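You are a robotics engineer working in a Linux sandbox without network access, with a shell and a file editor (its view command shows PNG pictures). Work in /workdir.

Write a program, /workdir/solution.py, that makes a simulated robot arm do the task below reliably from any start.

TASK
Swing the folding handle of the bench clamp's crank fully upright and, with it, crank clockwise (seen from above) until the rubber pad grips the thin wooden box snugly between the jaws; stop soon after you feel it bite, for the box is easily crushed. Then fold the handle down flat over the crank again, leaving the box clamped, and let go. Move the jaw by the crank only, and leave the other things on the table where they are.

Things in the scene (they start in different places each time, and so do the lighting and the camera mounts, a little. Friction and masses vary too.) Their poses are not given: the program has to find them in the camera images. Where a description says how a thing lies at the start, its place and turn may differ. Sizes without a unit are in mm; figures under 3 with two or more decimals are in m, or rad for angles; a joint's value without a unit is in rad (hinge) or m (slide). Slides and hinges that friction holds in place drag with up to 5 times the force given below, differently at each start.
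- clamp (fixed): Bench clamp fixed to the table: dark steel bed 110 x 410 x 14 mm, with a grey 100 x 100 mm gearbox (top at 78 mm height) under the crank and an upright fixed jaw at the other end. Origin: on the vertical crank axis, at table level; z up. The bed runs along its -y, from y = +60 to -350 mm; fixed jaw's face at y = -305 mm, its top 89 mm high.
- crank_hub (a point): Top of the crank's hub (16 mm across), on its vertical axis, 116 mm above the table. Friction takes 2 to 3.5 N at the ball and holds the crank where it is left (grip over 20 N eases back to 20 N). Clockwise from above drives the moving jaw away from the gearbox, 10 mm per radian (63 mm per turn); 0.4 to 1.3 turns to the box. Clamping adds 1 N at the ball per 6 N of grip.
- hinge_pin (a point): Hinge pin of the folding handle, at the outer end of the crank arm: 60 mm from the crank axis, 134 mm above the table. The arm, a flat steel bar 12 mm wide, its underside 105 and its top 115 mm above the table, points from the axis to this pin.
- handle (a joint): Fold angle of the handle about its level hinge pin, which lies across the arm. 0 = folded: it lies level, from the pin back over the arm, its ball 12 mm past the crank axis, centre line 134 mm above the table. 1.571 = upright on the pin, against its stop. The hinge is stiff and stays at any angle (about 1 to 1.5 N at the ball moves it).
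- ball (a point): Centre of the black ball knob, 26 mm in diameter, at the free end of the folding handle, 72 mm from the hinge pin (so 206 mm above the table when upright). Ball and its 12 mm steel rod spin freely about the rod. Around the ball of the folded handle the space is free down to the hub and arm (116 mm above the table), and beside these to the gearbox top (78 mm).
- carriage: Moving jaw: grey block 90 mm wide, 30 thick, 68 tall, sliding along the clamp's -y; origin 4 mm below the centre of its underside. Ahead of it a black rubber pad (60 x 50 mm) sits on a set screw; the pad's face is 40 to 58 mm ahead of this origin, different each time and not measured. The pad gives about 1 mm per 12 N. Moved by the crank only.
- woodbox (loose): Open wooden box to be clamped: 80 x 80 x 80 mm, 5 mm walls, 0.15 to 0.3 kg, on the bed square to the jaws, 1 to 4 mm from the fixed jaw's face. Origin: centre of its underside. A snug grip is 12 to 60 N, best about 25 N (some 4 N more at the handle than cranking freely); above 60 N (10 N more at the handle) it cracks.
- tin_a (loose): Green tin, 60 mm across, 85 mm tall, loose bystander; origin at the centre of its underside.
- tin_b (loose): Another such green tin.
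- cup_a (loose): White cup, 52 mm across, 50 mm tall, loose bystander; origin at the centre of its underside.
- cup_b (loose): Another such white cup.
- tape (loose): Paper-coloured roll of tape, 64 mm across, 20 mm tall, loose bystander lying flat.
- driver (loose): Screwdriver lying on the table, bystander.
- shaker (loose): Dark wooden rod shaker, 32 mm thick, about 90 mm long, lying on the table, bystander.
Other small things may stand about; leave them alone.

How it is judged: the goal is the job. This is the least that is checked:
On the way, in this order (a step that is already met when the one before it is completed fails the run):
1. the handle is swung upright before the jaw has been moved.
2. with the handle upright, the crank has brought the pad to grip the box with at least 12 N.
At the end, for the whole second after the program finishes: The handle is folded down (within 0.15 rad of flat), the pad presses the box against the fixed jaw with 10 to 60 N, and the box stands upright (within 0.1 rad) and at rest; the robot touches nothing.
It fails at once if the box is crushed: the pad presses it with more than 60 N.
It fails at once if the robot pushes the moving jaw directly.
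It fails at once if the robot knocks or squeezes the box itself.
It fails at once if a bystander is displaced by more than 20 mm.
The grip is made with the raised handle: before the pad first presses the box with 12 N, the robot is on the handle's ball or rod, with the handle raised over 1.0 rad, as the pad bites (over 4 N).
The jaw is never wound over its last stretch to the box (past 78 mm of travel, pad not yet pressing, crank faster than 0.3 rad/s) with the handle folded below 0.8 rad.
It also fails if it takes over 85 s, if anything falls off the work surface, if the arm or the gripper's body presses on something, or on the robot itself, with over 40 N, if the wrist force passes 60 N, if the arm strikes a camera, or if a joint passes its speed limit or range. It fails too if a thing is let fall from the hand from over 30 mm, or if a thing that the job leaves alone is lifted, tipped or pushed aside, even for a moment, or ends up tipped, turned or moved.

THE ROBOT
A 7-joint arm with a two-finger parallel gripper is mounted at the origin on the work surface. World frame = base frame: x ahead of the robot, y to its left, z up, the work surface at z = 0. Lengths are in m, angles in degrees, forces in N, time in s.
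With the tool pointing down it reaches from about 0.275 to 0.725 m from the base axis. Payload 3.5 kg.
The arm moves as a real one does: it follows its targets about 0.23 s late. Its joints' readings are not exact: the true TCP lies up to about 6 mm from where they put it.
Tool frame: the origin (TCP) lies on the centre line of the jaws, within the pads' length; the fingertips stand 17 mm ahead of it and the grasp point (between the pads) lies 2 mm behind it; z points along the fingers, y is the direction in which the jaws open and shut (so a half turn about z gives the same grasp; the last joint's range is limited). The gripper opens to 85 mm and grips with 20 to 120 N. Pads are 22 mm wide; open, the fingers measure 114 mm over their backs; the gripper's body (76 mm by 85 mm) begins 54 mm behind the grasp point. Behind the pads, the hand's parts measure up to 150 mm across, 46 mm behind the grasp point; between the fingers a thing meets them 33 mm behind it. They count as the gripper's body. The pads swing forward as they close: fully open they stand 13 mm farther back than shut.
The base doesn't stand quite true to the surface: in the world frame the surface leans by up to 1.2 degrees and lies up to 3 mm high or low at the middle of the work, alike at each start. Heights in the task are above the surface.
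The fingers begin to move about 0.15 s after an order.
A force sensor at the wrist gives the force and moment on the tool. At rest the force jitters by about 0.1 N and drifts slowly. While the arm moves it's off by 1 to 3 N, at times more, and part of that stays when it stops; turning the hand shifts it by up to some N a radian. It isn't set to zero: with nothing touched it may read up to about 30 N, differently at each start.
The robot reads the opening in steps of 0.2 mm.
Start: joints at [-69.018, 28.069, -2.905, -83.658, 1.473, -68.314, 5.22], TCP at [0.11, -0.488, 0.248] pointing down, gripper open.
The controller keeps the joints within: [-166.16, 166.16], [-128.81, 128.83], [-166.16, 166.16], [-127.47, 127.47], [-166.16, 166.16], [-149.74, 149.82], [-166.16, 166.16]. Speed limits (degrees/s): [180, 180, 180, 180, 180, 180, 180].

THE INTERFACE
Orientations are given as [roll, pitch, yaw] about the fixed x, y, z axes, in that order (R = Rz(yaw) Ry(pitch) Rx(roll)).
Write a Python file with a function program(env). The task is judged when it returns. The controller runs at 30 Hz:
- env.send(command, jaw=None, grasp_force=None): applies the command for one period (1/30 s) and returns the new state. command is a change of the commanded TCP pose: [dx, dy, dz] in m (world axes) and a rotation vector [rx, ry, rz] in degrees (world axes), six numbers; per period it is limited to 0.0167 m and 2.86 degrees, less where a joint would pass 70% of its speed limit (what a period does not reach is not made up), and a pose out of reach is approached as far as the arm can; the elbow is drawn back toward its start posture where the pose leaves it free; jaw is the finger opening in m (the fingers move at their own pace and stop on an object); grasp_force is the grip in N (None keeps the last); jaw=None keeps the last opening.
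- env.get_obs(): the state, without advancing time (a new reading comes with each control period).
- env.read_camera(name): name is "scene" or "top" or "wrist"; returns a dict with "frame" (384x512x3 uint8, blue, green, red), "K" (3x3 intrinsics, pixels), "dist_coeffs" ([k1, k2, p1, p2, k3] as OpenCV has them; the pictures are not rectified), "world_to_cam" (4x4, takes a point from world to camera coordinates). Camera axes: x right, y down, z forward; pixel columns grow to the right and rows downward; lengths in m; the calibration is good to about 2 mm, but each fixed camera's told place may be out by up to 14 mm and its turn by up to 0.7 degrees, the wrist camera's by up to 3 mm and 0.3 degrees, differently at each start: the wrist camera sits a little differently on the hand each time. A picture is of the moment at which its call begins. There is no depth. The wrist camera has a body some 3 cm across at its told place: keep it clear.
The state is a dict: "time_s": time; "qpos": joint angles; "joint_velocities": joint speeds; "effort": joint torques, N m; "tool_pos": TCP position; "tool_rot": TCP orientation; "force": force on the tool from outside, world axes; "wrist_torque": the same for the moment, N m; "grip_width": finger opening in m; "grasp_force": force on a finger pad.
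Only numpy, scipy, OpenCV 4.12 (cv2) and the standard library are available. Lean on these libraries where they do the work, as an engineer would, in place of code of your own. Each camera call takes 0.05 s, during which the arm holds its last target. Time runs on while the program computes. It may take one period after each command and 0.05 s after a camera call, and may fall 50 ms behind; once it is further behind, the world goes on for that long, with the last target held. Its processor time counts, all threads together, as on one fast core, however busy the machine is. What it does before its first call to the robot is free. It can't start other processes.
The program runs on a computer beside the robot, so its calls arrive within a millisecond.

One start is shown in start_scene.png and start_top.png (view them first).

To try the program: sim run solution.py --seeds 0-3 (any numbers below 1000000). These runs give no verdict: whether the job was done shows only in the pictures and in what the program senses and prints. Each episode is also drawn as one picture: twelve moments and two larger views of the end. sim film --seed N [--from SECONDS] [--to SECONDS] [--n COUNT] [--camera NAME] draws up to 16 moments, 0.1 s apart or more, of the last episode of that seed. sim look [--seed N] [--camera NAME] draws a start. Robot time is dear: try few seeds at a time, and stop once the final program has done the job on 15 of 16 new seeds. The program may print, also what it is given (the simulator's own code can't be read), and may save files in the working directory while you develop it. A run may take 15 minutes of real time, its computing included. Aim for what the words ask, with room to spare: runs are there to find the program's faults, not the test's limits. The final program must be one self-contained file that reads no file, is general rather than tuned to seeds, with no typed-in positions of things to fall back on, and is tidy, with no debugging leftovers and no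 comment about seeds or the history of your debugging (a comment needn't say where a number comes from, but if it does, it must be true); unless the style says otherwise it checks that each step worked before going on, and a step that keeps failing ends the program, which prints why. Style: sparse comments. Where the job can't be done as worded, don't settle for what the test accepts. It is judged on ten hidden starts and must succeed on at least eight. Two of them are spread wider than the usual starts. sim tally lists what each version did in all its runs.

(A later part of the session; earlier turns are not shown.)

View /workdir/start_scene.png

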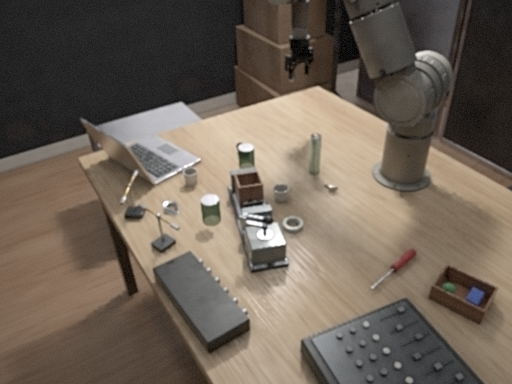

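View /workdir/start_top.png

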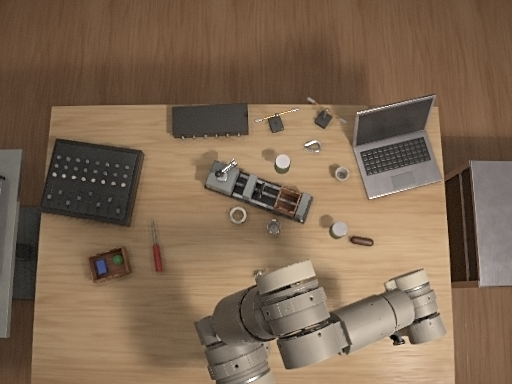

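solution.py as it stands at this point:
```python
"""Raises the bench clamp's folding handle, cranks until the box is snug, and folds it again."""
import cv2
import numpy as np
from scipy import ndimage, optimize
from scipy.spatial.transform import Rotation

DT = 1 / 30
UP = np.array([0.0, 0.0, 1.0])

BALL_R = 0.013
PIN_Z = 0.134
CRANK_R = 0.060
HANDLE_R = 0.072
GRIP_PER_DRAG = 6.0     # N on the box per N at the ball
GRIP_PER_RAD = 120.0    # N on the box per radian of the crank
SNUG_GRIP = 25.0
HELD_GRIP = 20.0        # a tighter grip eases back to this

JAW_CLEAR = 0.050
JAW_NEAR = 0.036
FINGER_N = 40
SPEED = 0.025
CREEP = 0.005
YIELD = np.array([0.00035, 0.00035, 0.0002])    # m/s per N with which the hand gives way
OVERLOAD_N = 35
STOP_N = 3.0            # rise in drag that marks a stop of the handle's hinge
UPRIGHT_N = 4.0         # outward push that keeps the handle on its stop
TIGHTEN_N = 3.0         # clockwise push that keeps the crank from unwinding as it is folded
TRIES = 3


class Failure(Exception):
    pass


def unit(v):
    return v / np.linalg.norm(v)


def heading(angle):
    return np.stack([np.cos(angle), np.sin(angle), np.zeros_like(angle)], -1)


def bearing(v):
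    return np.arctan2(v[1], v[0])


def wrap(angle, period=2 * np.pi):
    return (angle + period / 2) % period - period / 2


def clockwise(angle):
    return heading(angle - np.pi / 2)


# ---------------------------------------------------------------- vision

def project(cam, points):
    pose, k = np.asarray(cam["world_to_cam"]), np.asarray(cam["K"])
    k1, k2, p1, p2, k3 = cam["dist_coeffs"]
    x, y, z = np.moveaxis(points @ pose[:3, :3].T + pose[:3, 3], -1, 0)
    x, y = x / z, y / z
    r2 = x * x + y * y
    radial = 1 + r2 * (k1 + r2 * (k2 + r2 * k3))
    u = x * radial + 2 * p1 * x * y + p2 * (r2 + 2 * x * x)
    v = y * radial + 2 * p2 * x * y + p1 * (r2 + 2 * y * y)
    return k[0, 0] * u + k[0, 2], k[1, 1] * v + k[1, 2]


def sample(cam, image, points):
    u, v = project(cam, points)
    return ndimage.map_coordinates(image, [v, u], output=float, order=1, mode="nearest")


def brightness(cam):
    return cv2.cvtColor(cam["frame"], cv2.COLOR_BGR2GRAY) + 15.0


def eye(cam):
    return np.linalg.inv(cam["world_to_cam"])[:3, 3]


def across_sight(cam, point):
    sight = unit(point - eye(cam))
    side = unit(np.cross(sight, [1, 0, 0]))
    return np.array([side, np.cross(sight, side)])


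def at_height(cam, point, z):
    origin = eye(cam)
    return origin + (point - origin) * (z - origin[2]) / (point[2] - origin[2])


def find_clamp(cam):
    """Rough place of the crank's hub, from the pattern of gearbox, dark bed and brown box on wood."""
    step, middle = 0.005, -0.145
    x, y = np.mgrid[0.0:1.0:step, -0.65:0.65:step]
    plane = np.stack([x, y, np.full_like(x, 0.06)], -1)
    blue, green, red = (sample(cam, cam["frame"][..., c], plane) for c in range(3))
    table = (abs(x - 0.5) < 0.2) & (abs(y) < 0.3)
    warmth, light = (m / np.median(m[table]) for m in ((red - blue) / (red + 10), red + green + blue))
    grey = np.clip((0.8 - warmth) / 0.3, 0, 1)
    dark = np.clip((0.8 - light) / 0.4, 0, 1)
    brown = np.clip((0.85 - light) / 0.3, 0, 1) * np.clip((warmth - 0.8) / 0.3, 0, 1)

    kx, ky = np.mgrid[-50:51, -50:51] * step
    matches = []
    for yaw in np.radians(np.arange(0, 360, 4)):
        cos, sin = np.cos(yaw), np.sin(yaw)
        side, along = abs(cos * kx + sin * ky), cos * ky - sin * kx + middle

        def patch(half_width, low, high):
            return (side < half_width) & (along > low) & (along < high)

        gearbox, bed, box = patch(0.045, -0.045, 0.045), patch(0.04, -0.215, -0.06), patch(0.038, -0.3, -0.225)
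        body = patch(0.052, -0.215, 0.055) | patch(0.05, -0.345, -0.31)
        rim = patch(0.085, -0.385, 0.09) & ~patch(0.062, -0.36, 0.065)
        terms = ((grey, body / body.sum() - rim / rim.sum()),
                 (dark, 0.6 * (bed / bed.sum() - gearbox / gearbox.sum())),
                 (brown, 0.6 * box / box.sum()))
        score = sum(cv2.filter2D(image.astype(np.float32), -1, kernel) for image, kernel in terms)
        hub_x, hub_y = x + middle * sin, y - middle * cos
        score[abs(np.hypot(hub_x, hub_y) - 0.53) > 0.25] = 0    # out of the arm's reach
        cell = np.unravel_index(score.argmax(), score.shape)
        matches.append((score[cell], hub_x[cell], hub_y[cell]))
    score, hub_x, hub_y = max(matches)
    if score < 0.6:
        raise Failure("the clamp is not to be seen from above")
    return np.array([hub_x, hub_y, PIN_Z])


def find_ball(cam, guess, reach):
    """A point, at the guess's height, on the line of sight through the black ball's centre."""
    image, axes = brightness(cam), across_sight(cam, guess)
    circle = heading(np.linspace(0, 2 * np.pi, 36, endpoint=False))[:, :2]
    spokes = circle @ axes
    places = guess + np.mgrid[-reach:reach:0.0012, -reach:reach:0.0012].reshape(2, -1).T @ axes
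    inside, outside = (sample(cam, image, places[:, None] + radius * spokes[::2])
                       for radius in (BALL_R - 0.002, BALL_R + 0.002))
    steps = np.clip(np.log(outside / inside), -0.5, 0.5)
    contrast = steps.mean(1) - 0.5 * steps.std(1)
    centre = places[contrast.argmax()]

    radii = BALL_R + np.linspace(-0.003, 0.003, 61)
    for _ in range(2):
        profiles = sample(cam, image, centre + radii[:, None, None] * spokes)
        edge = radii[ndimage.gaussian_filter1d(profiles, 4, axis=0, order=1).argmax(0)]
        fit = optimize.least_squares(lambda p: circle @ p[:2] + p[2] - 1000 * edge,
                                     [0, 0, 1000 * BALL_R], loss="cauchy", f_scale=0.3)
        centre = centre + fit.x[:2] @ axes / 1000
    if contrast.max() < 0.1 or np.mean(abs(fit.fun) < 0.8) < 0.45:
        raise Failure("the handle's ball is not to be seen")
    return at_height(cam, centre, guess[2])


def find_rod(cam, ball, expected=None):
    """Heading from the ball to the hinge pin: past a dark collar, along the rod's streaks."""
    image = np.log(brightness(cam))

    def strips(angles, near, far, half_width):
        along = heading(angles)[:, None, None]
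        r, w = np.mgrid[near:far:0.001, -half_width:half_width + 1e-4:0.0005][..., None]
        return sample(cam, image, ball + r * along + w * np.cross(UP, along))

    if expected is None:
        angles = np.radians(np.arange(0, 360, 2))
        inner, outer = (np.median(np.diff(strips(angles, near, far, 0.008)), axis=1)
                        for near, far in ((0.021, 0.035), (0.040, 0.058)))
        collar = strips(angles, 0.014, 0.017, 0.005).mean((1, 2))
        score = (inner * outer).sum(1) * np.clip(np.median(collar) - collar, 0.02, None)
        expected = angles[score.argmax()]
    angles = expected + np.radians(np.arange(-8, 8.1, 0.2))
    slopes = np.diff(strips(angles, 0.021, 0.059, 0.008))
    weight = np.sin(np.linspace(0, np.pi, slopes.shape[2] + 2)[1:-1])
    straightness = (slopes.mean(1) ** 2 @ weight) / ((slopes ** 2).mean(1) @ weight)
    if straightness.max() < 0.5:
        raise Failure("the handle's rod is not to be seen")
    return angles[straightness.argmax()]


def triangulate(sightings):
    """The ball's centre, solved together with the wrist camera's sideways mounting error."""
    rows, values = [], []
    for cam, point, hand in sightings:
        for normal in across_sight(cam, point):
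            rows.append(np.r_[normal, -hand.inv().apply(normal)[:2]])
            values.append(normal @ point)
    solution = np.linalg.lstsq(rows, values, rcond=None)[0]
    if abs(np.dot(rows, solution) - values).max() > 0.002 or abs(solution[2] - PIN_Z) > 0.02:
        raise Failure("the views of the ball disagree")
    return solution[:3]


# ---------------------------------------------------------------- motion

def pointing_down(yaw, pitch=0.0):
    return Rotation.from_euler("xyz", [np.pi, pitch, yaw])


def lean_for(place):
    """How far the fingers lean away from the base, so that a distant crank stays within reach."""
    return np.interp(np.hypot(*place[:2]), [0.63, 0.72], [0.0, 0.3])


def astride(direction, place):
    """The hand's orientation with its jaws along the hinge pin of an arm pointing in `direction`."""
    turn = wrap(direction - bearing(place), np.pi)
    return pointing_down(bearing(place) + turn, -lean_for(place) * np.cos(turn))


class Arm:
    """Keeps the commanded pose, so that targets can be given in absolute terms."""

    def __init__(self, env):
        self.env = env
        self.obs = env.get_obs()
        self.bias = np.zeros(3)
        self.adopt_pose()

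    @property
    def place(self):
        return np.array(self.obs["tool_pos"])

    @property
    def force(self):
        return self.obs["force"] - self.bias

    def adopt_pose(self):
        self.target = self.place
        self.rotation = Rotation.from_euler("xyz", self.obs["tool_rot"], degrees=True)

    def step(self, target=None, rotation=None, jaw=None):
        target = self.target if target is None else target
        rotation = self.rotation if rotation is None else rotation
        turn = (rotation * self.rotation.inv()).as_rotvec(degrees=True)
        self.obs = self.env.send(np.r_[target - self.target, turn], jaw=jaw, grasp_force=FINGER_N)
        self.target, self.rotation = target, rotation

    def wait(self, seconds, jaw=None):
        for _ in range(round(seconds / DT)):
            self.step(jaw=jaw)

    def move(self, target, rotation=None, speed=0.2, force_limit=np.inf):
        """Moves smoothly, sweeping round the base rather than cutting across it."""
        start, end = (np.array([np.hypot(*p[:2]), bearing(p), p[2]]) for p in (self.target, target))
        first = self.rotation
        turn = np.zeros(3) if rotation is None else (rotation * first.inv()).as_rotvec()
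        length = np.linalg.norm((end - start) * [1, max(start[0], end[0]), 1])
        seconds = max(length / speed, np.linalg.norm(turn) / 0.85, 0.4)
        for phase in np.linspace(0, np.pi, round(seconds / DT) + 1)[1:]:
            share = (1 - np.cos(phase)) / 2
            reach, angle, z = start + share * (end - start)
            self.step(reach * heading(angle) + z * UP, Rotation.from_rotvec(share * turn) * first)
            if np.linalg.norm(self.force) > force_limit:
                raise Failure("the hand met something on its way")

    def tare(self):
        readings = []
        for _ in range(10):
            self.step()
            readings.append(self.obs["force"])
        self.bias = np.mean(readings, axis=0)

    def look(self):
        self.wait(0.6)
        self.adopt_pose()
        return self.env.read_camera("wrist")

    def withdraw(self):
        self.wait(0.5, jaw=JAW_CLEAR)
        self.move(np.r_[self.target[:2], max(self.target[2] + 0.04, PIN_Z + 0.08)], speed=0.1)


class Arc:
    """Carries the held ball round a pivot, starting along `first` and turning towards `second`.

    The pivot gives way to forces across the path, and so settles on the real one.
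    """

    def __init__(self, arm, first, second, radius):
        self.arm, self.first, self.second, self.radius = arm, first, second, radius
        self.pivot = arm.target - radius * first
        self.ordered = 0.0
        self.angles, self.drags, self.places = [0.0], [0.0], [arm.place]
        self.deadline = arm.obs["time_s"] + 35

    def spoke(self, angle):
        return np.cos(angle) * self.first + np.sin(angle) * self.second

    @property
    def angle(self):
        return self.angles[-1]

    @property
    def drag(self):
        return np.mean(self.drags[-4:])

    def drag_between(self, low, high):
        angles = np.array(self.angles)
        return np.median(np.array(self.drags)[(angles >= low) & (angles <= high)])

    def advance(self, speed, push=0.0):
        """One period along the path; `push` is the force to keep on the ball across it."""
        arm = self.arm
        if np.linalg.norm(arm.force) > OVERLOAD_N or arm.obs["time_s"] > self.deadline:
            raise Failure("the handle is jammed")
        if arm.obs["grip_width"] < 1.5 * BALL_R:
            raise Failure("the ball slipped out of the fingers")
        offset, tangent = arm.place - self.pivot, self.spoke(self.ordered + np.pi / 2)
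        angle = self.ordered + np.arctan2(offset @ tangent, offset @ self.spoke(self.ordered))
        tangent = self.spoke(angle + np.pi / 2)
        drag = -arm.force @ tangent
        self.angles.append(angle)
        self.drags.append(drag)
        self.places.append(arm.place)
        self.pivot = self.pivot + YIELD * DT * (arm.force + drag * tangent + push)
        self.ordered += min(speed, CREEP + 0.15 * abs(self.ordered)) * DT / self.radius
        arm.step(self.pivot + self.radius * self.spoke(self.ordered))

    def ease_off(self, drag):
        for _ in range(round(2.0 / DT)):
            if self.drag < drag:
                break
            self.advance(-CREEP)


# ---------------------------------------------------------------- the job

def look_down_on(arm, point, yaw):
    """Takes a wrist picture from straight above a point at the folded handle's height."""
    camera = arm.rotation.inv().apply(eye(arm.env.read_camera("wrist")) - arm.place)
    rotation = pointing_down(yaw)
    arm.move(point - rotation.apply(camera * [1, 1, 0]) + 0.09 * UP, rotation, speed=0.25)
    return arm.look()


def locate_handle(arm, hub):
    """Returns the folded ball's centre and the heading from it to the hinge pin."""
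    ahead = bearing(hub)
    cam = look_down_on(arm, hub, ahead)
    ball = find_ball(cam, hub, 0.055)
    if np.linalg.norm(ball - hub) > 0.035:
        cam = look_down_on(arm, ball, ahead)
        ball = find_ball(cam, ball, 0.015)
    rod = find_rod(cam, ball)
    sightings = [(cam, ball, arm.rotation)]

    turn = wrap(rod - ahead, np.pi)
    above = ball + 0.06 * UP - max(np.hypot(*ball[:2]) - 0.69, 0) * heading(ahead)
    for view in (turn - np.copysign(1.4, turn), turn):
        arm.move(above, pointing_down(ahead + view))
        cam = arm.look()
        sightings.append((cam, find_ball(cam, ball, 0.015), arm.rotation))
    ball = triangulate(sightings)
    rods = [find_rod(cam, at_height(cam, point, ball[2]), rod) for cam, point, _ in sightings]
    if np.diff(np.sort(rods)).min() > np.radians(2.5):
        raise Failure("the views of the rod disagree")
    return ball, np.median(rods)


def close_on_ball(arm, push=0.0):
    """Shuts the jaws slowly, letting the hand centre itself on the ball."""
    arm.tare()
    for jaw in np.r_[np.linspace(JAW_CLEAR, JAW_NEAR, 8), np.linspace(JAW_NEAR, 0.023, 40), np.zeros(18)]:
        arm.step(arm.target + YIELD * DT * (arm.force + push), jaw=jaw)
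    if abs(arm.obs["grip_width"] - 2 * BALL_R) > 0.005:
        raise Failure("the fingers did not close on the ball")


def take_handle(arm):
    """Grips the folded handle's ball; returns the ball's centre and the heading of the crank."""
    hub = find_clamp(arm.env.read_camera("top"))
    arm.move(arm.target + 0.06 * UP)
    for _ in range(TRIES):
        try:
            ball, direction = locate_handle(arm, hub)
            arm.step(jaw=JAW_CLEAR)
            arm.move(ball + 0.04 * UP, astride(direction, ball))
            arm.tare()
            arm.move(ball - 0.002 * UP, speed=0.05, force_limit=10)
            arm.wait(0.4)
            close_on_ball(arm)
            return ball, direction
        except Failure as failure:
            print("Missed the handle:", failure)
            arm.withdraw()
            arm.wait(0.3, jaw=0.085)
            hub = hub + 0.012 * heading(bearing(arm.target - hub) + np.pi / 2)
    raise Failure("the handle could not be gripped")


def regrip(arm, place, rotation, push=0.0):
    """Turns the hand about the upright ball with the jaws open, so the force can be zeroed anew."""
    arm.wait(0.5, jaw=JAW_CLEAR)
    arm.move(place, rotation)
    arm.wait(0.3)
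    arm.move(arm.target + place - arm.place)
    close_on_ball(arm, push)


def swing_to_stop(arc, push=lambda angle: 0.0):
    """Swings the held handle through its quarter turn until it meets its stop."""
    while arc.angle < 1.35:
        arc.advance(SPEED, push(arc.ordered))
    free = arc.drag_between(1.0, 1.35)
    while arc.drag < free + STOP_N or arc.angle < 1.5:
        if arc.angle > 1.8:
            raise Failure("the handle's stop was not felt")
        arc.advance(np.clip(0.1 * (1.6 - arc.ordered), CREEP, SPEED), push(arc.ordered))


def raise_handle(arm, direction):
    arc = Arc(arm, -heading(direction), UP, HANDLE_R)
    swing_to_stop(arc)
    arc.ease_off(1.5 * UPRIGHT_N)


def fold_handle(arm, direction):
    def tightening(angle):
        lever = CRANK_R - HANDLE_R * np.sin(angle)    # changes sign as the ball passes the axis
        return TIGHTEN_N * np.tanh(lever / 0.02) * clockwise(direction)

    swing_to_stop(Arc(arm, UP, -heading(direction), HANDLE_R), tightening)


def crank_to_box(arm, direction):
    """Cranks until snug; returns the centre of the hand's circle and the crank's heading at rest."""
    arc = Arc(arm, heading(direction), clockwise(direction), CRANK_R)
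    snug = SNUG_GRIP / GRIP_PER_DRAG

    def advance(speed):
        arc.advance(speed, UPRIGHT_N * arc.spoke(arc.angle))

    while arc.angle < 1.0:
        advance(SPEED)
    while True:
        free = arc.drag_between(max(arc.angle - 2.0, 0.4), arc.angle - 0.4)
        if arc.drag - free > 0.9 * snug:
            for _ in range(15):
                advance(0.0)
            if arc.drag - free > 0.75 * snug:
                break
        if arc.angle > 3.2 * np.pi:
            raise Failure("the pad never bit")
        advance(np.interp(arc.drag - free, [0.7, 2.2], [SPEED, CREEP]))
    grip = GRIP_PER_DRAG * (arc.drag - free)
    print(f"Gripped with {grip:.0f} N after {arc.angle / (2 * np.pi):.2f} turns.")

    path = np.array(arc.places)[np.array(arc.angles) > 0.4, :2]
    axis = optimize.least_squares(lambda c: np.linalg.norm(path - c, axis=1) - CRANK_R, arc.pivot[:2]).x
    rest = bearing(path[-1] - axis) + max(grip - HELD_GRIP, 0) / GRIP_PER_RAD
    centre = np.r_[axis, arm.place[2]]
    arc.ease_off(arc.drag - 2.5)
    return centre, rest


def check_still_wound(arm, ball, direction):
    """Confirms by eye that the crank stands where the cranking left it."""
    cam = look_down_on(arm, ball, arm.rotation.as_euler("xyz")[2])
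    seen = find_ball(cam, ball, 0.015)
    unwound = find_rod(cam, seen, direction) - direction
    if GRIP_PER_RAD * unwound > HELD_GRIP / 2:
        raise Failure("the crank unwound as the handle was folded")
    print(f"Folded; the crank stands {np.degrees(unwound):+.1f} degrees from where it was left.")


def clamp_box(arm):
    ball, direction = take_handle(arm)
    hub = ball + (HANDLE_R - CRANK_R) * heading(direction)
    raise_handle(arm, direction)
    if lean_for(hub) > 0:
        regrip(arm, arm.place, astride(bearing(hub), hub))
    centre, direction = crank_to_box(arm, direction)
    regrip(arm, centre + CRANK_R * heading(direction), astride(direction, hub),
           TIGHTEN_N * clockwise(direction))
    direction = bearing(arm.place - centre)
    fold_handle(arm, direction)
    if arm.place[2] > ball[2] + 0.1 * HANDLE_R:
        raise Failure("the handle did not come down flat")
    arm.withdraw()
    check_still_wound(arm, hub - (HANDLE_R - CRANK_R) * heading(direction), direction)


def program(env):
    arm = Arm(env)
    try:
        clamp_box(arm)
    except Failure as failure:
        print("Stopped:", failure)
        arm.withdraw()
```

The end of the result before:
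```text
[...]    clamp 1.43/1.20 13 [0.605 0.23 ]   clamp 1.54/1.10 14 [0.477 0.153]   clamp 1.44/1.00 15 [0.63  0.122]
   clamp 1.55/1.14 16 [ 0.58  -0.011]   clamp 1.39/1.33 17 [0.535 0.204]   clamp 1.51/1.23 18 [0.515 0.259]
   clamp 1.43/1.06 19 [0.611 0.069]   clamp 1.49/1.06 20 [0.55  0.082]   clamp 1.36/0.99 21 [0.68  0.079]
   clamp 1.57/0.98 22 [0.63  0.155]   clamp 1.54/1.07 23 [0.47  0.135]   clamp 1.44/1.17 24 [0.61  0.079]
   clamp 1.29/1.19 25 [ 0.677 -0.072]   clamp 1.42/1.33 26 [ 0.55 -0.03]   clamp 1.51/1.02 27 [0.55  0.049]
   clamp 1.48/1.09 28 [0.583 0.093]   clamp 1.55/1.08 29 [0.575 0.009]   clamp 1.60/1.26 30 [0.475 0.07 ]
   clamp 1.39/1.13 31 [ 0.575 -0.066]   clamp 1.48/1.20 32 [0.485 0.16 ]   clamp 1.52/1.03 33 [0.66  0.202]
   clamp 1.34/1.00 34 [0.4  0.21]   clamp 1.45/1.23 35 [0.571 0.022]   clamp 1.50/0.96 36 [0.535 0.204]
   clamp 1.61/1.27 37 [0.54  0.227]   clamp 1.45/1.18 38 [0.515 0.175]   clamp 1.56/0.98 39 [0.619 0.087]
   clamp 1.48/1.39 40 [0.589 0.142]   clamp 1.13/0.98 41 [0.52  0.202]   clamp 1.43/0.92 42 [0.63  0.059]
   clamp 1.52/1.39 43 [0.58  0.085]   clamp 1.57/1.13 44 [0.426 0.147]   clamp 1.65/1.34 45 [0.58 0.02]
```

```bash
cd /workdir; python3 - <<'E'
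s=open('solution.py').read()
a=s.index("        def patch("); b=s.index("        hub_x, hub_y = x + middle")
s=s[:a]+'''        def patch(half_width, low, high):
            return (side < half_width) & (along > low) & (along < high)

        def mean(image, region):
            return cv2.filter2D(image.astype(np.float32), -1, region / region.sum())

        gearbox, bed = patch(0.048, -0.048, 0.048), patch(0.045, -0.215, -0.06)
        box, jaw = patch(0.038, -0.3, -0.225), patch(0.045, -0.34, -0.31)
        rim = patch(0.085, -0.385, 0.09) & ~patch(0.062, -0.36, 0.065)
        score = (mean(grey, gearbox) * mean(grey, bed) * (1 - mean(grey, rim)) ** 2
                 * (0.3 + mean(brown, box)) * (0.3 + mean(grey, jaw))
                 * (1 + mean(dark, bed) - mean(dark, gearbox)))
'''+s[b:]
s=s.replace("np.arange(0, 360, 4)","np.arange(0, 360, 5)").replace("score < 0.6","score < 0.15")
open('solution.py','w').write(s)
E
time python3 marg.py | cut -c1-120; python3 marg.py x
```

```text
40835   clamp 1.54/0.20 | ball 0.37/0.15 0.83 rod2nd 0.00 st 0.97 off 40 | ball 0.31/0.09 0.89 st 0.97 -0.6 | ball 0.35/
41906   clamp 1.39/0.23 | ball 0.37/0.04 0.94 rod2nd 0.10 st 0.82 off 24 | ball 0.31/0.09 0.89 st 0.74 -0.6 | ball 0.35/
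67182   clamp 1.02/0.21 | ball 0.34/0.20 0.83 rod2nd 0.07 st 0.95 off 21 | ball 0.33/0.07 0.97 st 0.93 -1.0 | ball 0.27/
69473   clamp 1.46/0.23 | ball 0.33/0.14 0.86 rod2nd 0.06 st 0.88 off 35 | ball 0.29/0.04 0.94 st 0.86 1.2 | ball 0.28/0
69700   clamp 1.46/0.23 | ball 0.26/0.15 0.89 rod2nd 0.54 st 0.86 off 37 
80737   clamp 1.46/0.27 | ball 0.42/0.17 0.86 rod2nd 0.01 st 0.91 off 17 | ball 0.44/0.13 1.00 st 0.94 0.0 | ball 0.38/0
86831   clamp 1.57/0.32 | ball 0.46/0.21 0.86 rod2nd 0.11 st 0.87 off 8 | ball 0.31/0.07 0.75 st 0.95 0.2 | ball 0.35/0.
93691   clamp 1.21/0.19 | ball 0.42/0.15 0.89 rod2nd 0.05 st 0.88 off 14 | ball 0.34/0.09 0.64 st 0.96 -1.0 | ball 0.30/
93695   clamp 1.17/0.21 | ball 0.41/0.19 0.97 rod2nd 0.00 st 0.96 off 9 | ball 0.35/0.12 0.64 st 0.90 -0.2 | ball 0.33/0
97944   clamp 1.52/0.31 | ball 0.47/0.20 0.92 rod2nd 0.08 st 0.97 off 6 | ball 0.41/0.05 0.78 st 0.91 0.6 | ball 0.34/0.
   clamp 1.43/0.19    clamp 0.54/0.16 10 45 [0. 0. 0.]
   clamp 1.26/0.23    clamp 0.38/0.15 19 35 [ 6. 19.  0.]
   clamp 1.26/0.23    clamp 0.18/0.13 19 50 [0. 5. 0.]
   clamp 1.44/0.25    clamp 0.64/0.17 28 35 [-6.  1.  0.]
   clamp 1.44/0.25    clamp 0.18/0.17 28 55 [0. 5. 0.]
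   clamp 1.30/0.19    clamp 0.86/0.21 40 35 [0. 0. 0.]
   clamp 1.30/0.19    clamp 0.29/0.16 40 55 [-2. 15.  0.]
   clamp 1.61/0.20    clamp 0.91/0.17 30 35 [5. 0. 0.]
   clamp 1.61/0.20    clamp 0.19/0.18 30 50 [5. 5. 0.]
   clamp 1.45/0.25    clamp 0.56/0.17 32 50 [-8. -1.  0.]
   clamp 1.56/0.38    clamp 0.21/0.16 23 50 [-8.  6.  0.]
   clamp 0.99/0.17    clamp 0.53/0.17 34 30 [0. 0. 0.]
   clamp 1.43/0.19 10 [0.495 0.005]   clamp 1.30/0.22 11 [0.673 0.079]   clamp 1.70/0.31 12 [0.59  0.225]
   clamp 1.23/0.18 13 [0.605 0.23 ]   clamp 1.47/0.24 14 [0.468 0.151]   clamp 1.32/0.36 15 [0.638 0.12 ]
   clamp 1.48/0.29 16 [ 0.58  -0.007]   clamp 1.06/0.14 17 [0.525 0.198]   clamp 1.45/0.28 18 [0.52  0.258]
   clamp 1.26/0.23 19 [0.613 0.068]   clamp 1.45/0.15 20 [0.545 0.083]   clamp 1.11/0.17 21 [0.678 0.08 ]
   clamp 1.64/0.21 22 [0.63  0.155]   clamp 1.56/0.38 23 [0.473 0.134]   clamp 1.13/0.23 24 [0.617 0.079]
   clamp 0.96/0.15 25 [ 0.673 -0.069]   clamp 1.16/0.14 26 [ 0.542 -0.031]   clamp 1.42/0.21 27 [0.557 0.049]
   clamp 1.44/0.25 28 [0.582 0.091]   clamp 1.46/0.21 29 [0.573 0.01 ]   clamp 1.61/0.20 30 [0.475 0.07 ]
   clamp 1.13/0.18 31 [ 0.573 -0.065]   clamp 1.45/0.25 32 [0.485 0.16 ]   clamp 1.47/0.25 33 [0.668 0.195]
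   clamp 0.99/0.17 34 [0.4  0.21]   clamp 1.24/0.16 35 [0.569 0.021]   clamp 1.40/0.18 36 [0.528 0.204]
   clamp 1.69/0.29 37 [0.545 0.228]   clamp 1.17/0.18 38 [0.515 0.18 ]   clamp 1.59/0.22 39 [0.621 0.086]
   clamp 1.30/0.19 40 [0.591 0.141]   clamp 0.55/0.16 41 [0.517 0.204]   clamp 1.29/0.17 42 [0.628 0.06 ]
   clamp 1.51/0.21 43 [0.583 0.084]   clamp 1.56/0.18 44 [0.424 0.146]   clamp 1.86/0.38 45 [0.585 0.025]

real	0m14.840s
user	0m15.039s
sys	0m0.343s
```

```bash
cd /workdir; python3 - <<'E'
s=open('solution.py').read()
def rep(a,b):
    global s
    assert s.count(a)==1,a
    s=s.replace(a,b)
rep('''    for _ in range(TRIES):
        try:
            ball, direction = locate_handle(arm, hub)
''','''    for shift in VIEW_SHIFTS:
        try:
            ball, direction = locate_handle(arm, hub + shift)
''')
rep("            hub = hub + 0.012 * heading(bearing(arm.target - hub) + np.pi / 2)\n","")
rep("TRIES = 3\n","VIEW_SHIFTS = [(0, 0, 0), (0.015, 0.015, 0), (-0.015, -0.015, 0)]    # one per try at the handle\n")
rep("find_ball(cam, hub, 0.055)","find_ball(cam, hub, 0.06)")
open('solution.py','w').write(s)
E
cat solution.py; cat solution.py wrap.txt > dev.py; sim run dev.py --seeds 41,34 | tee out.txt; python3 ana.py $(grep -o 'r_[0-9]*' out.txt | cut -c3-)
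```

```text
"""Raises the bench clamp's folding handle, cranks until the box is snug, and folds it again."""
import cv2
import numpy as np
from scipy import ndimage, optimize
from scipy.spatial.transform import Rotation

DT = 1 / 30
UP = np.array([0.0, 0.0, 1.0])

BALL_R = 0.013
PIN_Z = 0.134
CRANK_R = 0.060
HANDLE_R = 0.072
GRIP_PER_DRAG = 6.0     # N on the box per N at the ball
GRIP_PER_RAD = 120.0    # N on the box per radian of the crank
SNUG_GRIP = 25.0
HELD_GRIP = 20.0        # a tighter grip eases back to this

JAW_CLEAR = 0.050
JAW_NEAR = 0.036
FINGER_N = 40
SPEED = 0.025
CREEP = 0.005
YIELD = np.array([0.00035, 0.00035, 0.0002])    # m/s per N with which the hand gives way
OVERLOAD_N = 35
STOP_N = 3.0            # rise in drag that marks a stop of the handle's hinge
UPRIGHT_N = 4.0         # outward push that keeps the handle on its stop
TIGHTEN_N = 3.0         # clockwise push that keeps the crank from unwinding as it is folded
VIEW_SHIFTS = [(0, 0, 0), (0.015, 0.015, 0), (-0.015, -0.015, 0)]    # one per try at the handle


class Failure(Exception):
    pass


def unit(v):
    return v / np.linalg.norm(v)


def heading(angle):
    return np.stack([np.cos(angle), np.sin(angle), np.zeros_like(angle)], -1)


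def bearing(v):
    return np.arctan2(v[1], v[0])


def wrap(angle, period=2 * np.pi):
    return (angle + period / 2) % period - period / 2


def clockwise(angle):
    return heading(angle - np.pi / 2)


# ---------------------------------------------------------------- vision

def project(cam, points):
    pose, k = np.asarray(cam["world_to_cam"]), np.asarray(cam["K"])
    k1, k2, p1, p2, k3 = cam["dist_coeffs"]
    x, y, z = np.moveaxis(points @ pose[:3, :3].T + pose[:3, 3], -1, 0)
    x, y = x / z, y / z
    r2 = x * x + y * y
    radial = 1 + r2 * (k1 + r2 * (k2 + r2 * k3))
    u = x * radial + 2 * p1 * x * y + p2 * (r2 + 2 * x * x)
    v = y * radial + 2 * p2 * x * y + p1 * (r2 + 2 * y * y)
    return k[0, 0] * u + k[0, 2], k[1, 1] * v + k[1, 2]


def sample(cam, image, points):
    u, v = project(cam, points)
    return ndimage.map_coordinates(image, [v, u], output=float, order=1, mode="nearest")


def brightness(cam):
    return cv2.cvtColor(cam["frame"], cv2.COLOR_BGR2GRAY) + 15.0


def eye(cam):
    return np.linalg.inv(cam["world_to_cam"])[:3, 3]


def across_sight(cam, point):
    sight = unit(point - eye(cam))
    side = unit(np.cross(sight, [1, 0, 0]))
    return np.array([side, np.cross(sight, side)])


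def at_height(cam, point, z):
    origin = eye(cam)
    return origin + (point - origin) * (z - origin[2]) / (point[2] - origin[2])


def find_clamp(cam):
    """Rough place of the crank's hub, from the pattern of gearbox, dark bed and brown box on wood."""
    step, middle = 0.005, -0.145
    x, y = np.mgrid[0.0:1.0:step, -0.65:0.65:step]
    plane = np.stack([x, y, np.full_like(x, 0.06)], -1)
    blue, green, red = (sample(cam, cam["frame"][..., c], plane) for c in range(3))
    table = (abs(x - 0.5) < 0.2) & (abs(y) < 0.3)
    warmth, light = (m / np.median(m[table]) for m in ((red - blue) / (red + 10), red + green + blue))
    grey = np.clip((0.8 - warmth) / 0.3, 0, 1)
    dark = np.clip((0.8 - light) / 0.4, 0, 1)
    brown = np.clip((0.85 - light) / 0.3, 0, 1) * np.clip((warmth - 0.8) / 0.3, 0, 1)

    kx, ky = np.mgrid[-50:51, -50:51] * step
    matches = []
    for yaw in np.radians(np.arange(0, 360, 5)):
        cos, sin = np.cos(yaw), np.sin(yaw)
        side, along = abs(cos * kx + sin * ky), cos * ky - sin * kx + middle

        def patch(half_width, low, high):
            return (side < half_width) & (along > low) & (along < high)

        def mean(image, region):
            return cv2.filter2D(image.astype(np.float32), -1, region / region.sum())

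        gearbox, bed = patch(0.048, -0.048, 0.048), patch(0.045, -0.215, -0.06)
        box, jaw = patch(0.038, -0.3, -0.225), patch(0.045, -0.34, -0.31)
        rim = patch(0.085, -0.385, 0.09) & ~patch(0.062, -0.36, 0.065)
        score = (mean(grey, gearbox) * mean(grey, bed) * (1 - mean(grey, rim)) ** 2
                 * (0.3 + mean(brown, box)) * (0.3 + mean(grey, jaw))
                 * (1 + mean(dark, bed) - mean(dark, gearbox)))
        hub_x, hub_y = x + middle * sin, y - middle * cos
        score[abs(np.hypot(hub_x, hub_y) - 0.53) > 0.25] = 0    # out of the arm's reach
        cell = np.unravel_index(score.argmax(), score.shape)
        matches.append((score[cell], hub_x[cell], hub_y[cell]))
    score, hub_x, hub_y = max(matches)
    if score < 0.15:
        raise Failure("the clamp is not to be seen from above")
    return np.array([hub_x, hub_y, PIN_Z])


def find_ball(cam, guess, reach):
    """A point, at the guess's height, on the line of sight through the black ball's centre."""
    image, axes = brightness(cam), across_sight(cam, guess)
    circle = heading(np.linspace(0, 2 * np.pi, 36, endpoint=False))[:, :2]
    spokes = circle @ axes
    places = guess + np.mgrid[-reach:reach:0.0012, -reach:reach:0.0012].reshape(2, -1).T @ axes
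    inside, outside = (sample(cam, image, places[:, None] + radius * spokes[::2])
                       for radius in (BALL_R - 0.002, BALL_R + 0.002))
    steps = np.clip(np.log(outside / inside), -0.5, 0.5)
    contrast = steps.mean(1) - 0.5 * steps.std(1)
    centre = places[contrast.argmax()]

    radii = BALL_R + np.linspace(-0.003, 0.003, 61)
    for _ in range(2):
        profiles = sample(cam, image, centre + radii[:, None, None] * spokes)
        edge = radii[ndimage.gaussian_filter1d(profiles, 4, axis=0, order=1).argmax(0)]
        fit = optimize.least_squares(lambda p: circle @ p[:2] + p[2] - 1000 * edge,
                                     [0, 0, 1000 * BALL_R], loss="cauchy", f_scale=0.3)
        centre = centre + fit.x[:2] @ axes / 1000
    if contrast.max() < 0.1 or np.mean(abs(fit.fun) < 0.8) < 0.45:
        raise Failure("the handle's ball is not to be seen")
    return at_height(cam, centre, guess[2])


def find_rod(cam, ball, expected=None):
    """Heading from the ball to the hinge pin: past a dark collar, along the rod's streaks."""
    image = np.log(brightness(cam))

    def strips(angles, near, far, half_width):
        along = heading(angles)[:, None, None]
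        r, w = np.mgrid[near:far:0.001, -half_width:half_width + 1e-4:0.0005][..., None]
        return sample(cam, image, ball + r * along + w * np.cross(UP, along))

    if expected is None:
        angles = np.radians(np.arange(0, 360, 2))
        inner, outer = (np.median(np.diff(strips(angles, near, far, 0.008)), axis=1)
                        for near, far in ((0.021, 0.035), (0.040, 0.058)))
        collar = strips(angles, 0.014, 0.017, 0.005).mean((1, 2))
        score = (inner * outer).sum(1) * np.clip(np.median(collar) - collar, 0.02, None)
        expected = angles[score.argmax()]
    angles = expected + np.radians(np.arange(-8, 8.1, 0.2))
    slopes = np.diff(strips(angles, 0.021, 0.059, 0.008))
    weight = np.sin(np.linspace(0, np.pi, slopes.shape[2] + 2)[1:-1])
    straightness = (slopes.mean(1) ** 2 @ weight) / ((slopes ** 2).mean(1) @ weight)
    if straightness.max() < 0.5:
        raise Failure("the handle's rod is not to be seen")
    return angles[straightness.argmax()]


def triangulate(sightings):
    """The ball's centre, solved together with the wrist camera's sideways mounting error."""
    rows, values = [], []
    for cam, point, hand in sightings:
        for normal in across_sight(cam, point):
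            rows.append(np.r_[normal, -hand.inv().apply(normal)[:2]])
            values.append(normal @ point)
    solution = np.linalg.lstsq(rows, values, rcond=None)[0]
    if abs(np.dot(rows, solution) - values).max() > 0.002 or abs(solution[2] - PIN_Z) > 0.02:
        raise Failure("the views of the ball disagree")
    return solution[:3]


# ---------------------------------------------------------------- motion

def pointing_down(yaw, pitch=0.0):
    return Rotation.from_euler("xyz", [np.pi, pitch, yaw])


def lean_for(place):
    """How far the fingers lean away from the base, so that a distant crank stays within reach."""
    return np.interp(np.hypot(*place[:2]), [0.63, 0.72], [0.0, 0.3])


def astride(direction, place):
    """The hand's orientation with its jaws along the hinge pin of an arm pointing in `direction`."""
    turn = wrap(direction - bearing(place), np.pi)
    return pointing_down(bearing(place) + turn, -lean_for(place) * np.cos(turn))


class Arm:
    """Keeps the commanded pose, so that targets can be given in absolute terms."""

    def __init__(self, env):
        self.env = env
        self.obs = env.get_obs()
        self.bias = np.zeros(3)
        self.adopt_pose()

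    @property
    def place(self):
        return np.array(self.obs["tool_pos"])

    @property
    def force(self):
        return self.obs["force"] - self.bias

    def adopt_pose(self):
        self.target = self.place
        self.rotation = Rotation.from_euler("xyz", self.obs["tool_rot"], degrees=True)

    def step(self, target=None, rotation=None, jaw=None):
        target = self.target if target is None else target
        rotation = self.rotation if rotation is None else rotation
        turn = (rotation * self.rotation.inv()).as_rotvec(degrees=True)
        self.obs = self.env.send(np.r_[target - self.target, turn], jaw=jaw, grasp_force=FINGER_N)
        self.target, self.rotation = target, rotation

    def wait(self, seconds, jaw=None):
        for _ in range(round(seconds / DT)):
            self.step(jaw=jaw)

    def move(self, target, rotation=None, speed=0.2, force_limit=np.inf):
        """Moves smoothly, sweeping round the base rather than cutting across it."""
        start, end = (np.array([np.hypot(*p[:2]), bearing(p), p[2]]) for p in (self.target, target))
        first = self.rotation
        turn = np.zeros(3) if rotation is None else (rotation * first.inv()).as_rotvec()
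        length = np.linalg.norm((end - start) * [1, max(start[0], end[0]), 1])
        seconds = max(length / speed, np.linalg.norm(turn) / 0.85, 0.4)
        for phase in np.linspace(0, np.pi, round(seconds / DT) + 1)[1:]:
            share = (1 - np.cos(phase)) / 2
            reach, angle, z = start + share * (end - start)
            self.step(reach * heading(angle) + z * UP, Rotation.from_rotvec(share * turn) * first)
            if np.linalg.norm(self.force) > force_limit:
                raise Failure("the hand met something on its way")

    def tare(self):
        readings = []
        for _ in range(10):
            self.step()
            readings.append(self.obs["force"])
        self.bias = np.mean(readings, axis=0)

    def look(self):
        self.wait(0.6)
        self.adopt_pose()
        return self.env.read_camera("wrist")

    def withdraw(self):
        self.wait(0.5, jaw=JAW_CLEAR)
        self.move(np.r_[self.target[:2], max(self.target[2] + 0.04, PIN_Z + 0.08)], speed=0.1)


class Arc:
    """Carries the held ball round a pivot, starting along `first` and turning towards `second`.

    The pivot gives way to forces across the path, and so settles on the real one.
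    """

    def __init__(self, arm, first, second, radius):
        self.arm, self.first, self.second, self.radius = arm, first, second, radius
        self.pivot = arm.target - radius * first
        self.ordered = 0.0
        self.angles, self.drags, self.places = [0.0], [0.0], [arm.place]
        self.deadline = arm.obs["time_s"] + 35

    def spoke(self, angle):
        return np.cos(angle) * self.first + np.sin(angle) * self.second

    @property
    def angle(self):
        return self.angles[-1]

    @property
    def drag(self):
        return np.mean(self.drags[-4:])

    def drag_between(self, low, high):
        angles = np.array(self.angles)
        return np.median(np.array(self.drags)[(angles >= low) & (angles <= high)])

    def advance(self, speed, push=0.0):
        """One period along the path; `push` is the force to keep on the ball across it."""
        arm = self.arm
        if np.linalg.norm(arm.force) > OVERLOAD_N or arm.obs["time_s"] > self.deadline:
            raise Failure("the handle is jammed")
        if arm.obs["grip_width"] < 1.5 * BALL_R:
            raise Failure("the ball slipped out of the fingers")
        offset, tangent = arm.place - self.pivot, self.spoke(self.ordered + np.pi / 2)
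        angle = self.ordered + np.arctan2(offset @ tangent, offset @ self.spoke(self.ordered))
        tangent = self.spoke(angle + np.pi / 2)
        drag = -arm.force @ tangent
        self.angles.append(angle)
        self.drags.append(drag)
        self.places.append(arm.place)
        self.pivot = self.pivot + YIELD * DT * (arm.force + drag * tangent + push)
        self.ordered += min(speed, CREEP + 0.15 * abs(self.ordered)) * DT / self.radius
        arm.step(self.pivot + self.radius * self.spoke(self.ordered))

    def ease_off(self, drag):
        for _ in range(round(2.0 / DT)):
            if self.drag < drag:
                break
            self.advance(-CREEP)


# ---------------------------------------------------------------- the job

def look_down_on(arm, point, yaw):
    """Takes a wrist picture from straight above a point at the folded handle's height."""
    camera = arm.rotation.inv().apply(eye(arm.env.read_camera("wrist")) - arm.place)
    rotation = pointing_down(yaw)
    arm.move(point - rotation.apply(camera * [1, 1, 0]) + 0.09 * UP, rotation, speed=0.25)
    return arm.look()


def locate_handle(arm, hub):
    """Returns the folded ball's centre and the heading from it to the hinge pin."""
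    ahead = bearing(hub)
    cam = look_down_on(arm, hub, ahead)
    ball = find_ball(cam, hub, 0.06)
    if np.linalg.norm(ball - hub) > 0.035:
        cam = look_down_on(arm, ball, ahead)
        ball = find_ball(cam, ball, 0.015)
    rod = find_rod(cam, ball)
    sightings = [(cam, ball, arm.rotation)]

    turn = wrap(rod - ahead, np.pi)
    above = ball + 0.06 * UP - max(np.hypot(*ball[:2]) - 0.69, 0) * heading(ahead)
    for view in (turn - np.copysign(1.4, turn), turn):
        arm.move(above, pointing_down(ahead + view))
        cam = arm.look()
        sightings.append((cam, find_ball(cam, ball, 0.015), arm.rotation))
    ball = triangulate(sightings)
    rods = [find_rod(cam, at_height(cam, point, ball[2]), rod) for cam, point, _ in sightings]
    if np.diff(np.sort(rods)).min() > np.radians(2.5):
        raise Failure("the views of the rod disagree")
    return ball, np.median(rods)


def close_on_ball(arm, push=0.0):
    """Shuts the jaws slowly, letting the hand centre itself on the ball."""
    arm.tare()
    for jaw in np.r_[np.linspace(JAW_CLEAR, JAW_NEAR, 8), np.linspace(JAW_NEAR, 0.023, 40), np.zeros(18)]:
        arm.step(arm.target + YIELD * DT * (arm.force + push), jaw=jaw)
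    if abs(arm.obs["grip_width"] - 2 * BALL_R) > 0.005:
        raise Failure("the fingers did not close on the ball")


def take_handle(arm):
    """Grips the folded handle's ball; returns the ball's centre and the heading of the crank."""
    hub = find_clamp(arm.env.read_camera("top"))
    arm.move(arm.target + 0.06 * UP)
    for shift in VIEW_SHIFTS:
        try:
            ball, direction = locate_handle(arm, hub + shift)
            arm.step(jaw=JAW_CLEAR)
            arm.move(ball + 0.04 * UP, astride(direction, ball))
            arm.tare()
            arm.move(ball - 0.002 * UP, speed=0.05, force_limit=10)
            arm.wait(0.4)
            close_on_ball(arm)
            return ball, direction
        except Failure as failure:
            print("Missed the handle:", failure)
            arm.withdraw()
            arm.wait(0.3, jaw=0.085)
    raise Failure("the handle could not be gripped")


def regrip(arm, place, rotation, push=0.0):
    """Turns the hand about the upright ball with the jaws open, so the force can be zeroed anew."""
    arm.wait(0.5, jaw=JAW_CLEAR)
    arm.move(place, rotation)
    arm.wait(0.3)
    arm.move(arm.target + place - arm.place)
    close_on_ball(arm, push)


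def swing_to_stop(arc, push=lambda angle: 0.0):
    """Swings the held handle through its quarter turn until it meets its stop."""
    while arc.angle < 1.35:
        arc.advance(SPEED, push(arc.ordered))
    free = arc.drag_between(1.0, 1.35)
    while arc.drag < free + STOP_N or arc.angle < 1.5:
        if arc.angle > 1.8:
            raise Failure("the handle's stop was not felt")
        arc.advance(np.clip(0.1 * (1.6 - arc.ordered), CREEP, SPEED), push(arc.ordered))


def raise_handle(arm, direction):
    arc = Arc(arm, -heading(direction), UP, HANDLE_R)
    swing_to_stop(arc)
    arc.ease_off(1.5 * UPRIGHT_N)


def fold_handle(arm, direction):
    def tightening(angle):
        lever = CRANK_R - HANDLE_R * np.sin(angle)    # changes sign as the ball passes the axis
        return TIGHTEN_N * np.tanh(lever / 0.02) * clockwise(direction)

    swing_to_stop(Arc(arm, UP, -heading(direction), HANDLE_R), tightening)


def crank_to_box(arm, direction):
    """Cranks until snug; returns the centre of the hand's circle and the crank's heading at rest."""
    arc = Arc(arm, heading(direction), clockwise(direction), CRANK_R)
    snug = SNUG_GRIP / GRIP_PER_DRAG

    def advance(speed):
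        arc.advance(speed, UPRIGHT_N * arc.spoke(arc.angle))

    while arc.angle < 1.0:
        advance(SPEED)
    while True:
        free = arc.drag_between(max(arc.angle - 2.0, 0.4), arc.angle - 0.4)
        if arc.drag - free > 0.9 * snug:
            for _ in range(15):
                advance(0.0)
            if arc.drag - free > 0.75 * snug:
                break
        if arc.angle > 3.2 * np.pi:
            raise Failure("the pad never bit")
        advance(np.interp(arc.drag - free, [0.7, 2.2], [SPEED, CREEP]))
    grip = GRIP_PER_DRAG * (arc.drag - free)
    print(f"Gripped with {grip:.0f} N after {arc.angle / (2 * np.pi):.2f} turns.")

    path = np.array(arc.places)[np.array(arc.angles) > 0.4, :2]
    axis = optimize.least_squares(lambda c: np.linalg.norm(path - c, axis=1) - CRANK_R, arc.pivot[:2]).x
    rest = bearing(path[-1] - axis) + max(grip - HELD_GRIP, 0) / GRIP_PER_RAD
    centre = np.r_[axis, arm.place[2]]
    arc.ease_off(arc.drag - 2.5)
    return centre, rest


def check_still_wound(arm, ball, direction):
    """Confirms by eye that the crank stands where the cranking left it."""
    cam = look_down_on(arm, ball, arm.rotation.as_euler("xyz")[2])
    seen = find_ball(cam, ball, 0.015)
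    unwound = find_rod(cam, seen, direction) - direction
    if GRIP_PER_RAD * unwound > HELD_GRIP / 2:
        raise Failure("the crank unwound as the handle was folded")
    print(f"Folded; the crank stands {np.degrees(unwound):+.1f} degrees from where it was left.")


def clamp_box(arm):
    ball, direction = take_handle(arm)
    hub = ball + (HANDLE_R - CRANK_R) * heading(direction)
    raise_handle(arm, direction)
    if lean_for(hub) > 0:
        regrip(arm, arm.place, astride(bearing(hub), hub))
    centre, direction = crank_to_box(arm, direction)
    regrip(arm, centre + CRANK_R * heading(direction), astride(direction, hub),
           TIGHTEN_N * clockwise(direction))
    direction = bearing(arm.place - centre)
    fold_handle(arm, direction)
    if arm.place[2] > ball[2] + 0.1 * HANDLE_R:
        raise Failure("the handle did not come down flat")
    arm.withdraw()
    check_still_wound(arm, hub - (HANDLE_R - CRANK_R) * heading(direction), direction)


def program(env):
    arm = Arm(env)
    try:
        clamp_box(arm)
    except Failure as failure:
        print("Stopped:", failure)
        arm.withdraw()
seed 41: ran (50.96 s, 1.32 s of it while the program computed)
  peaks (forces smoothed over 0.04 s; joint_speed as a share of its limit): {'wrist_N': 12.06, 'joint_speed': 0.39}
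  printed:
    Gripped with 25 N after 0.70 turns.
    Folded; the crank stands +2.4 degrees from where it was left.
    d/r_68689.pkl
seed 34: ran (56.08 s, 1.38 s of it while the program computed)
  peaks (forces smoothed over 0.04 s; joint_speed as a share of its limit): {'wrist_N': 13.55, 'joint_speed': 0.4}
  printed:
    Gripped with 25 N after 0.90 turns.
    Folded; the crank stands +1.0 degrees from where it was left.
    d/r_58192.pkl
seed 34 drawn, picture: /workdir/pics/film_19_34.png
seed 41 drawn, picture: /workdir/pics/film_19_41.png
2 run
68689 r=0.563 free=3.4(max dev 0.5) peak=25N onset=13.4 slope=-3.48 regrip=2.4 final=4.4 -> grip~21N  foldtq[-0,41] raise tq 1.0 stop 1.61/1.62 inward 1.4 dz=0.4
58192 r=0.449 free=3.5(max dev 0.7) peak=25N onset=13.1 slope=-3.28 regrip=3.3 final=4.2 -> grip~20N  foldtq[-0,36] raise tq 2.0 stop 1.64/1.65 inward 0.8 dz=-0.2
```

```bash
cd /workdir; sim run solution.py --seeds 200-207 | grep -v drawn
```

```text
seed 200: ran (53.08 s, 1.27 s of it while the program computed)
  peaks (forces smoothed over 0.04 s; joint_speed as a share of its limit): {'wrist_N': 10.24, 'joint_speed': 0.38}
  printed:
    Gripped with 24 N after 0.90 turns.
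    Folded; the crank stands +2.2 degrees from where it was left.
seed 201: ran (52.48 s, 1.27 s of it while the program computed)
  peaks (forces smoothed over 0.04 s; joint_speed as a share of its limit): {'wrist_N': 11.21, 'joint_speed': 0.39}
  printed:
    Gripped with 25 N after 1.01 turns.
    Folded; the crank stands +0.8 degrees from where it was left.
seed 202: ran (54.63 s, 1.27 s of it while the program computed)
  peaks (forces smoothed over 0.04 s; joint_speed as a share of its limit): {'wrist_N': 10.88, 'joint_speed': 0.37}
  printed:
    Gripped with 23 N after 1.07 turns.
    Folded; the crank stands +1.4 degrees from where it was left.
seed 203: ran (53.38 s, 1.26 s of it while the program computed)
  peaks (forces smoothed over 0.04 s; joint_speed as a share of its limit): {'wrist_N': 11.38, 'joint_speed': 0.37}
  printed:
    Gripped with 25 N after 0.99 turns.
    Folded; the crank stands +2.0 degrees from where it was left.
seed 204: ran (54.03 s, 1.22 s of it while the program computed)
  peaks (forces smoothed over 0.04 s; joint_speed as a share of its limit): {'wrist_N': 12.44, 'joint_speed': 0.39}
  printed:
    Gripped with 25 N after 0.80 turns.
    Stopped: the handle's ball is not to be seen
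seed 205: ran (48.33 s, 1.24 s of it while the program computed)
  peaks (forces smoothed over 0.04 s; joint_speed as a share of its limit): {'wrist_N': 12.97, 'joint_speed': 0.39}
  printed:
    Gripped with 26 N after 0.59 turns.
    Folded; the crank stands +2.4 degrees from where it was left.
seed 206: ran (57.11 s, 1.26 s of it while the program computed)
  peaks (forces smoothed over 0.04 s; joint_speed as a share of its limit): {'wrist_N': 10.65, 'joint_speed': 0.4}
  printed:
    Gripped with 24 N after 0.82 turns.
    Folded; the crank stands +1.6 degrees from where it was left.
seed 207: ran (53.37 s, 1.22 s of it while the program computed)
  peaks (forces smoothed over 0.04 s; joint_speed as a share of its limit): {'wrist_N': 10.91, 'joint_speed': 0.39}
  printed:
    Gripped with 24 N after 0.85 turns.
    Folded; the crank stands +1.6 degrees from where it was left.
8 run
```

```bash
cd /workdir; cp $(ls -t pics/film_*_204.png | head -1) m.png
```

View /workdir/m.png

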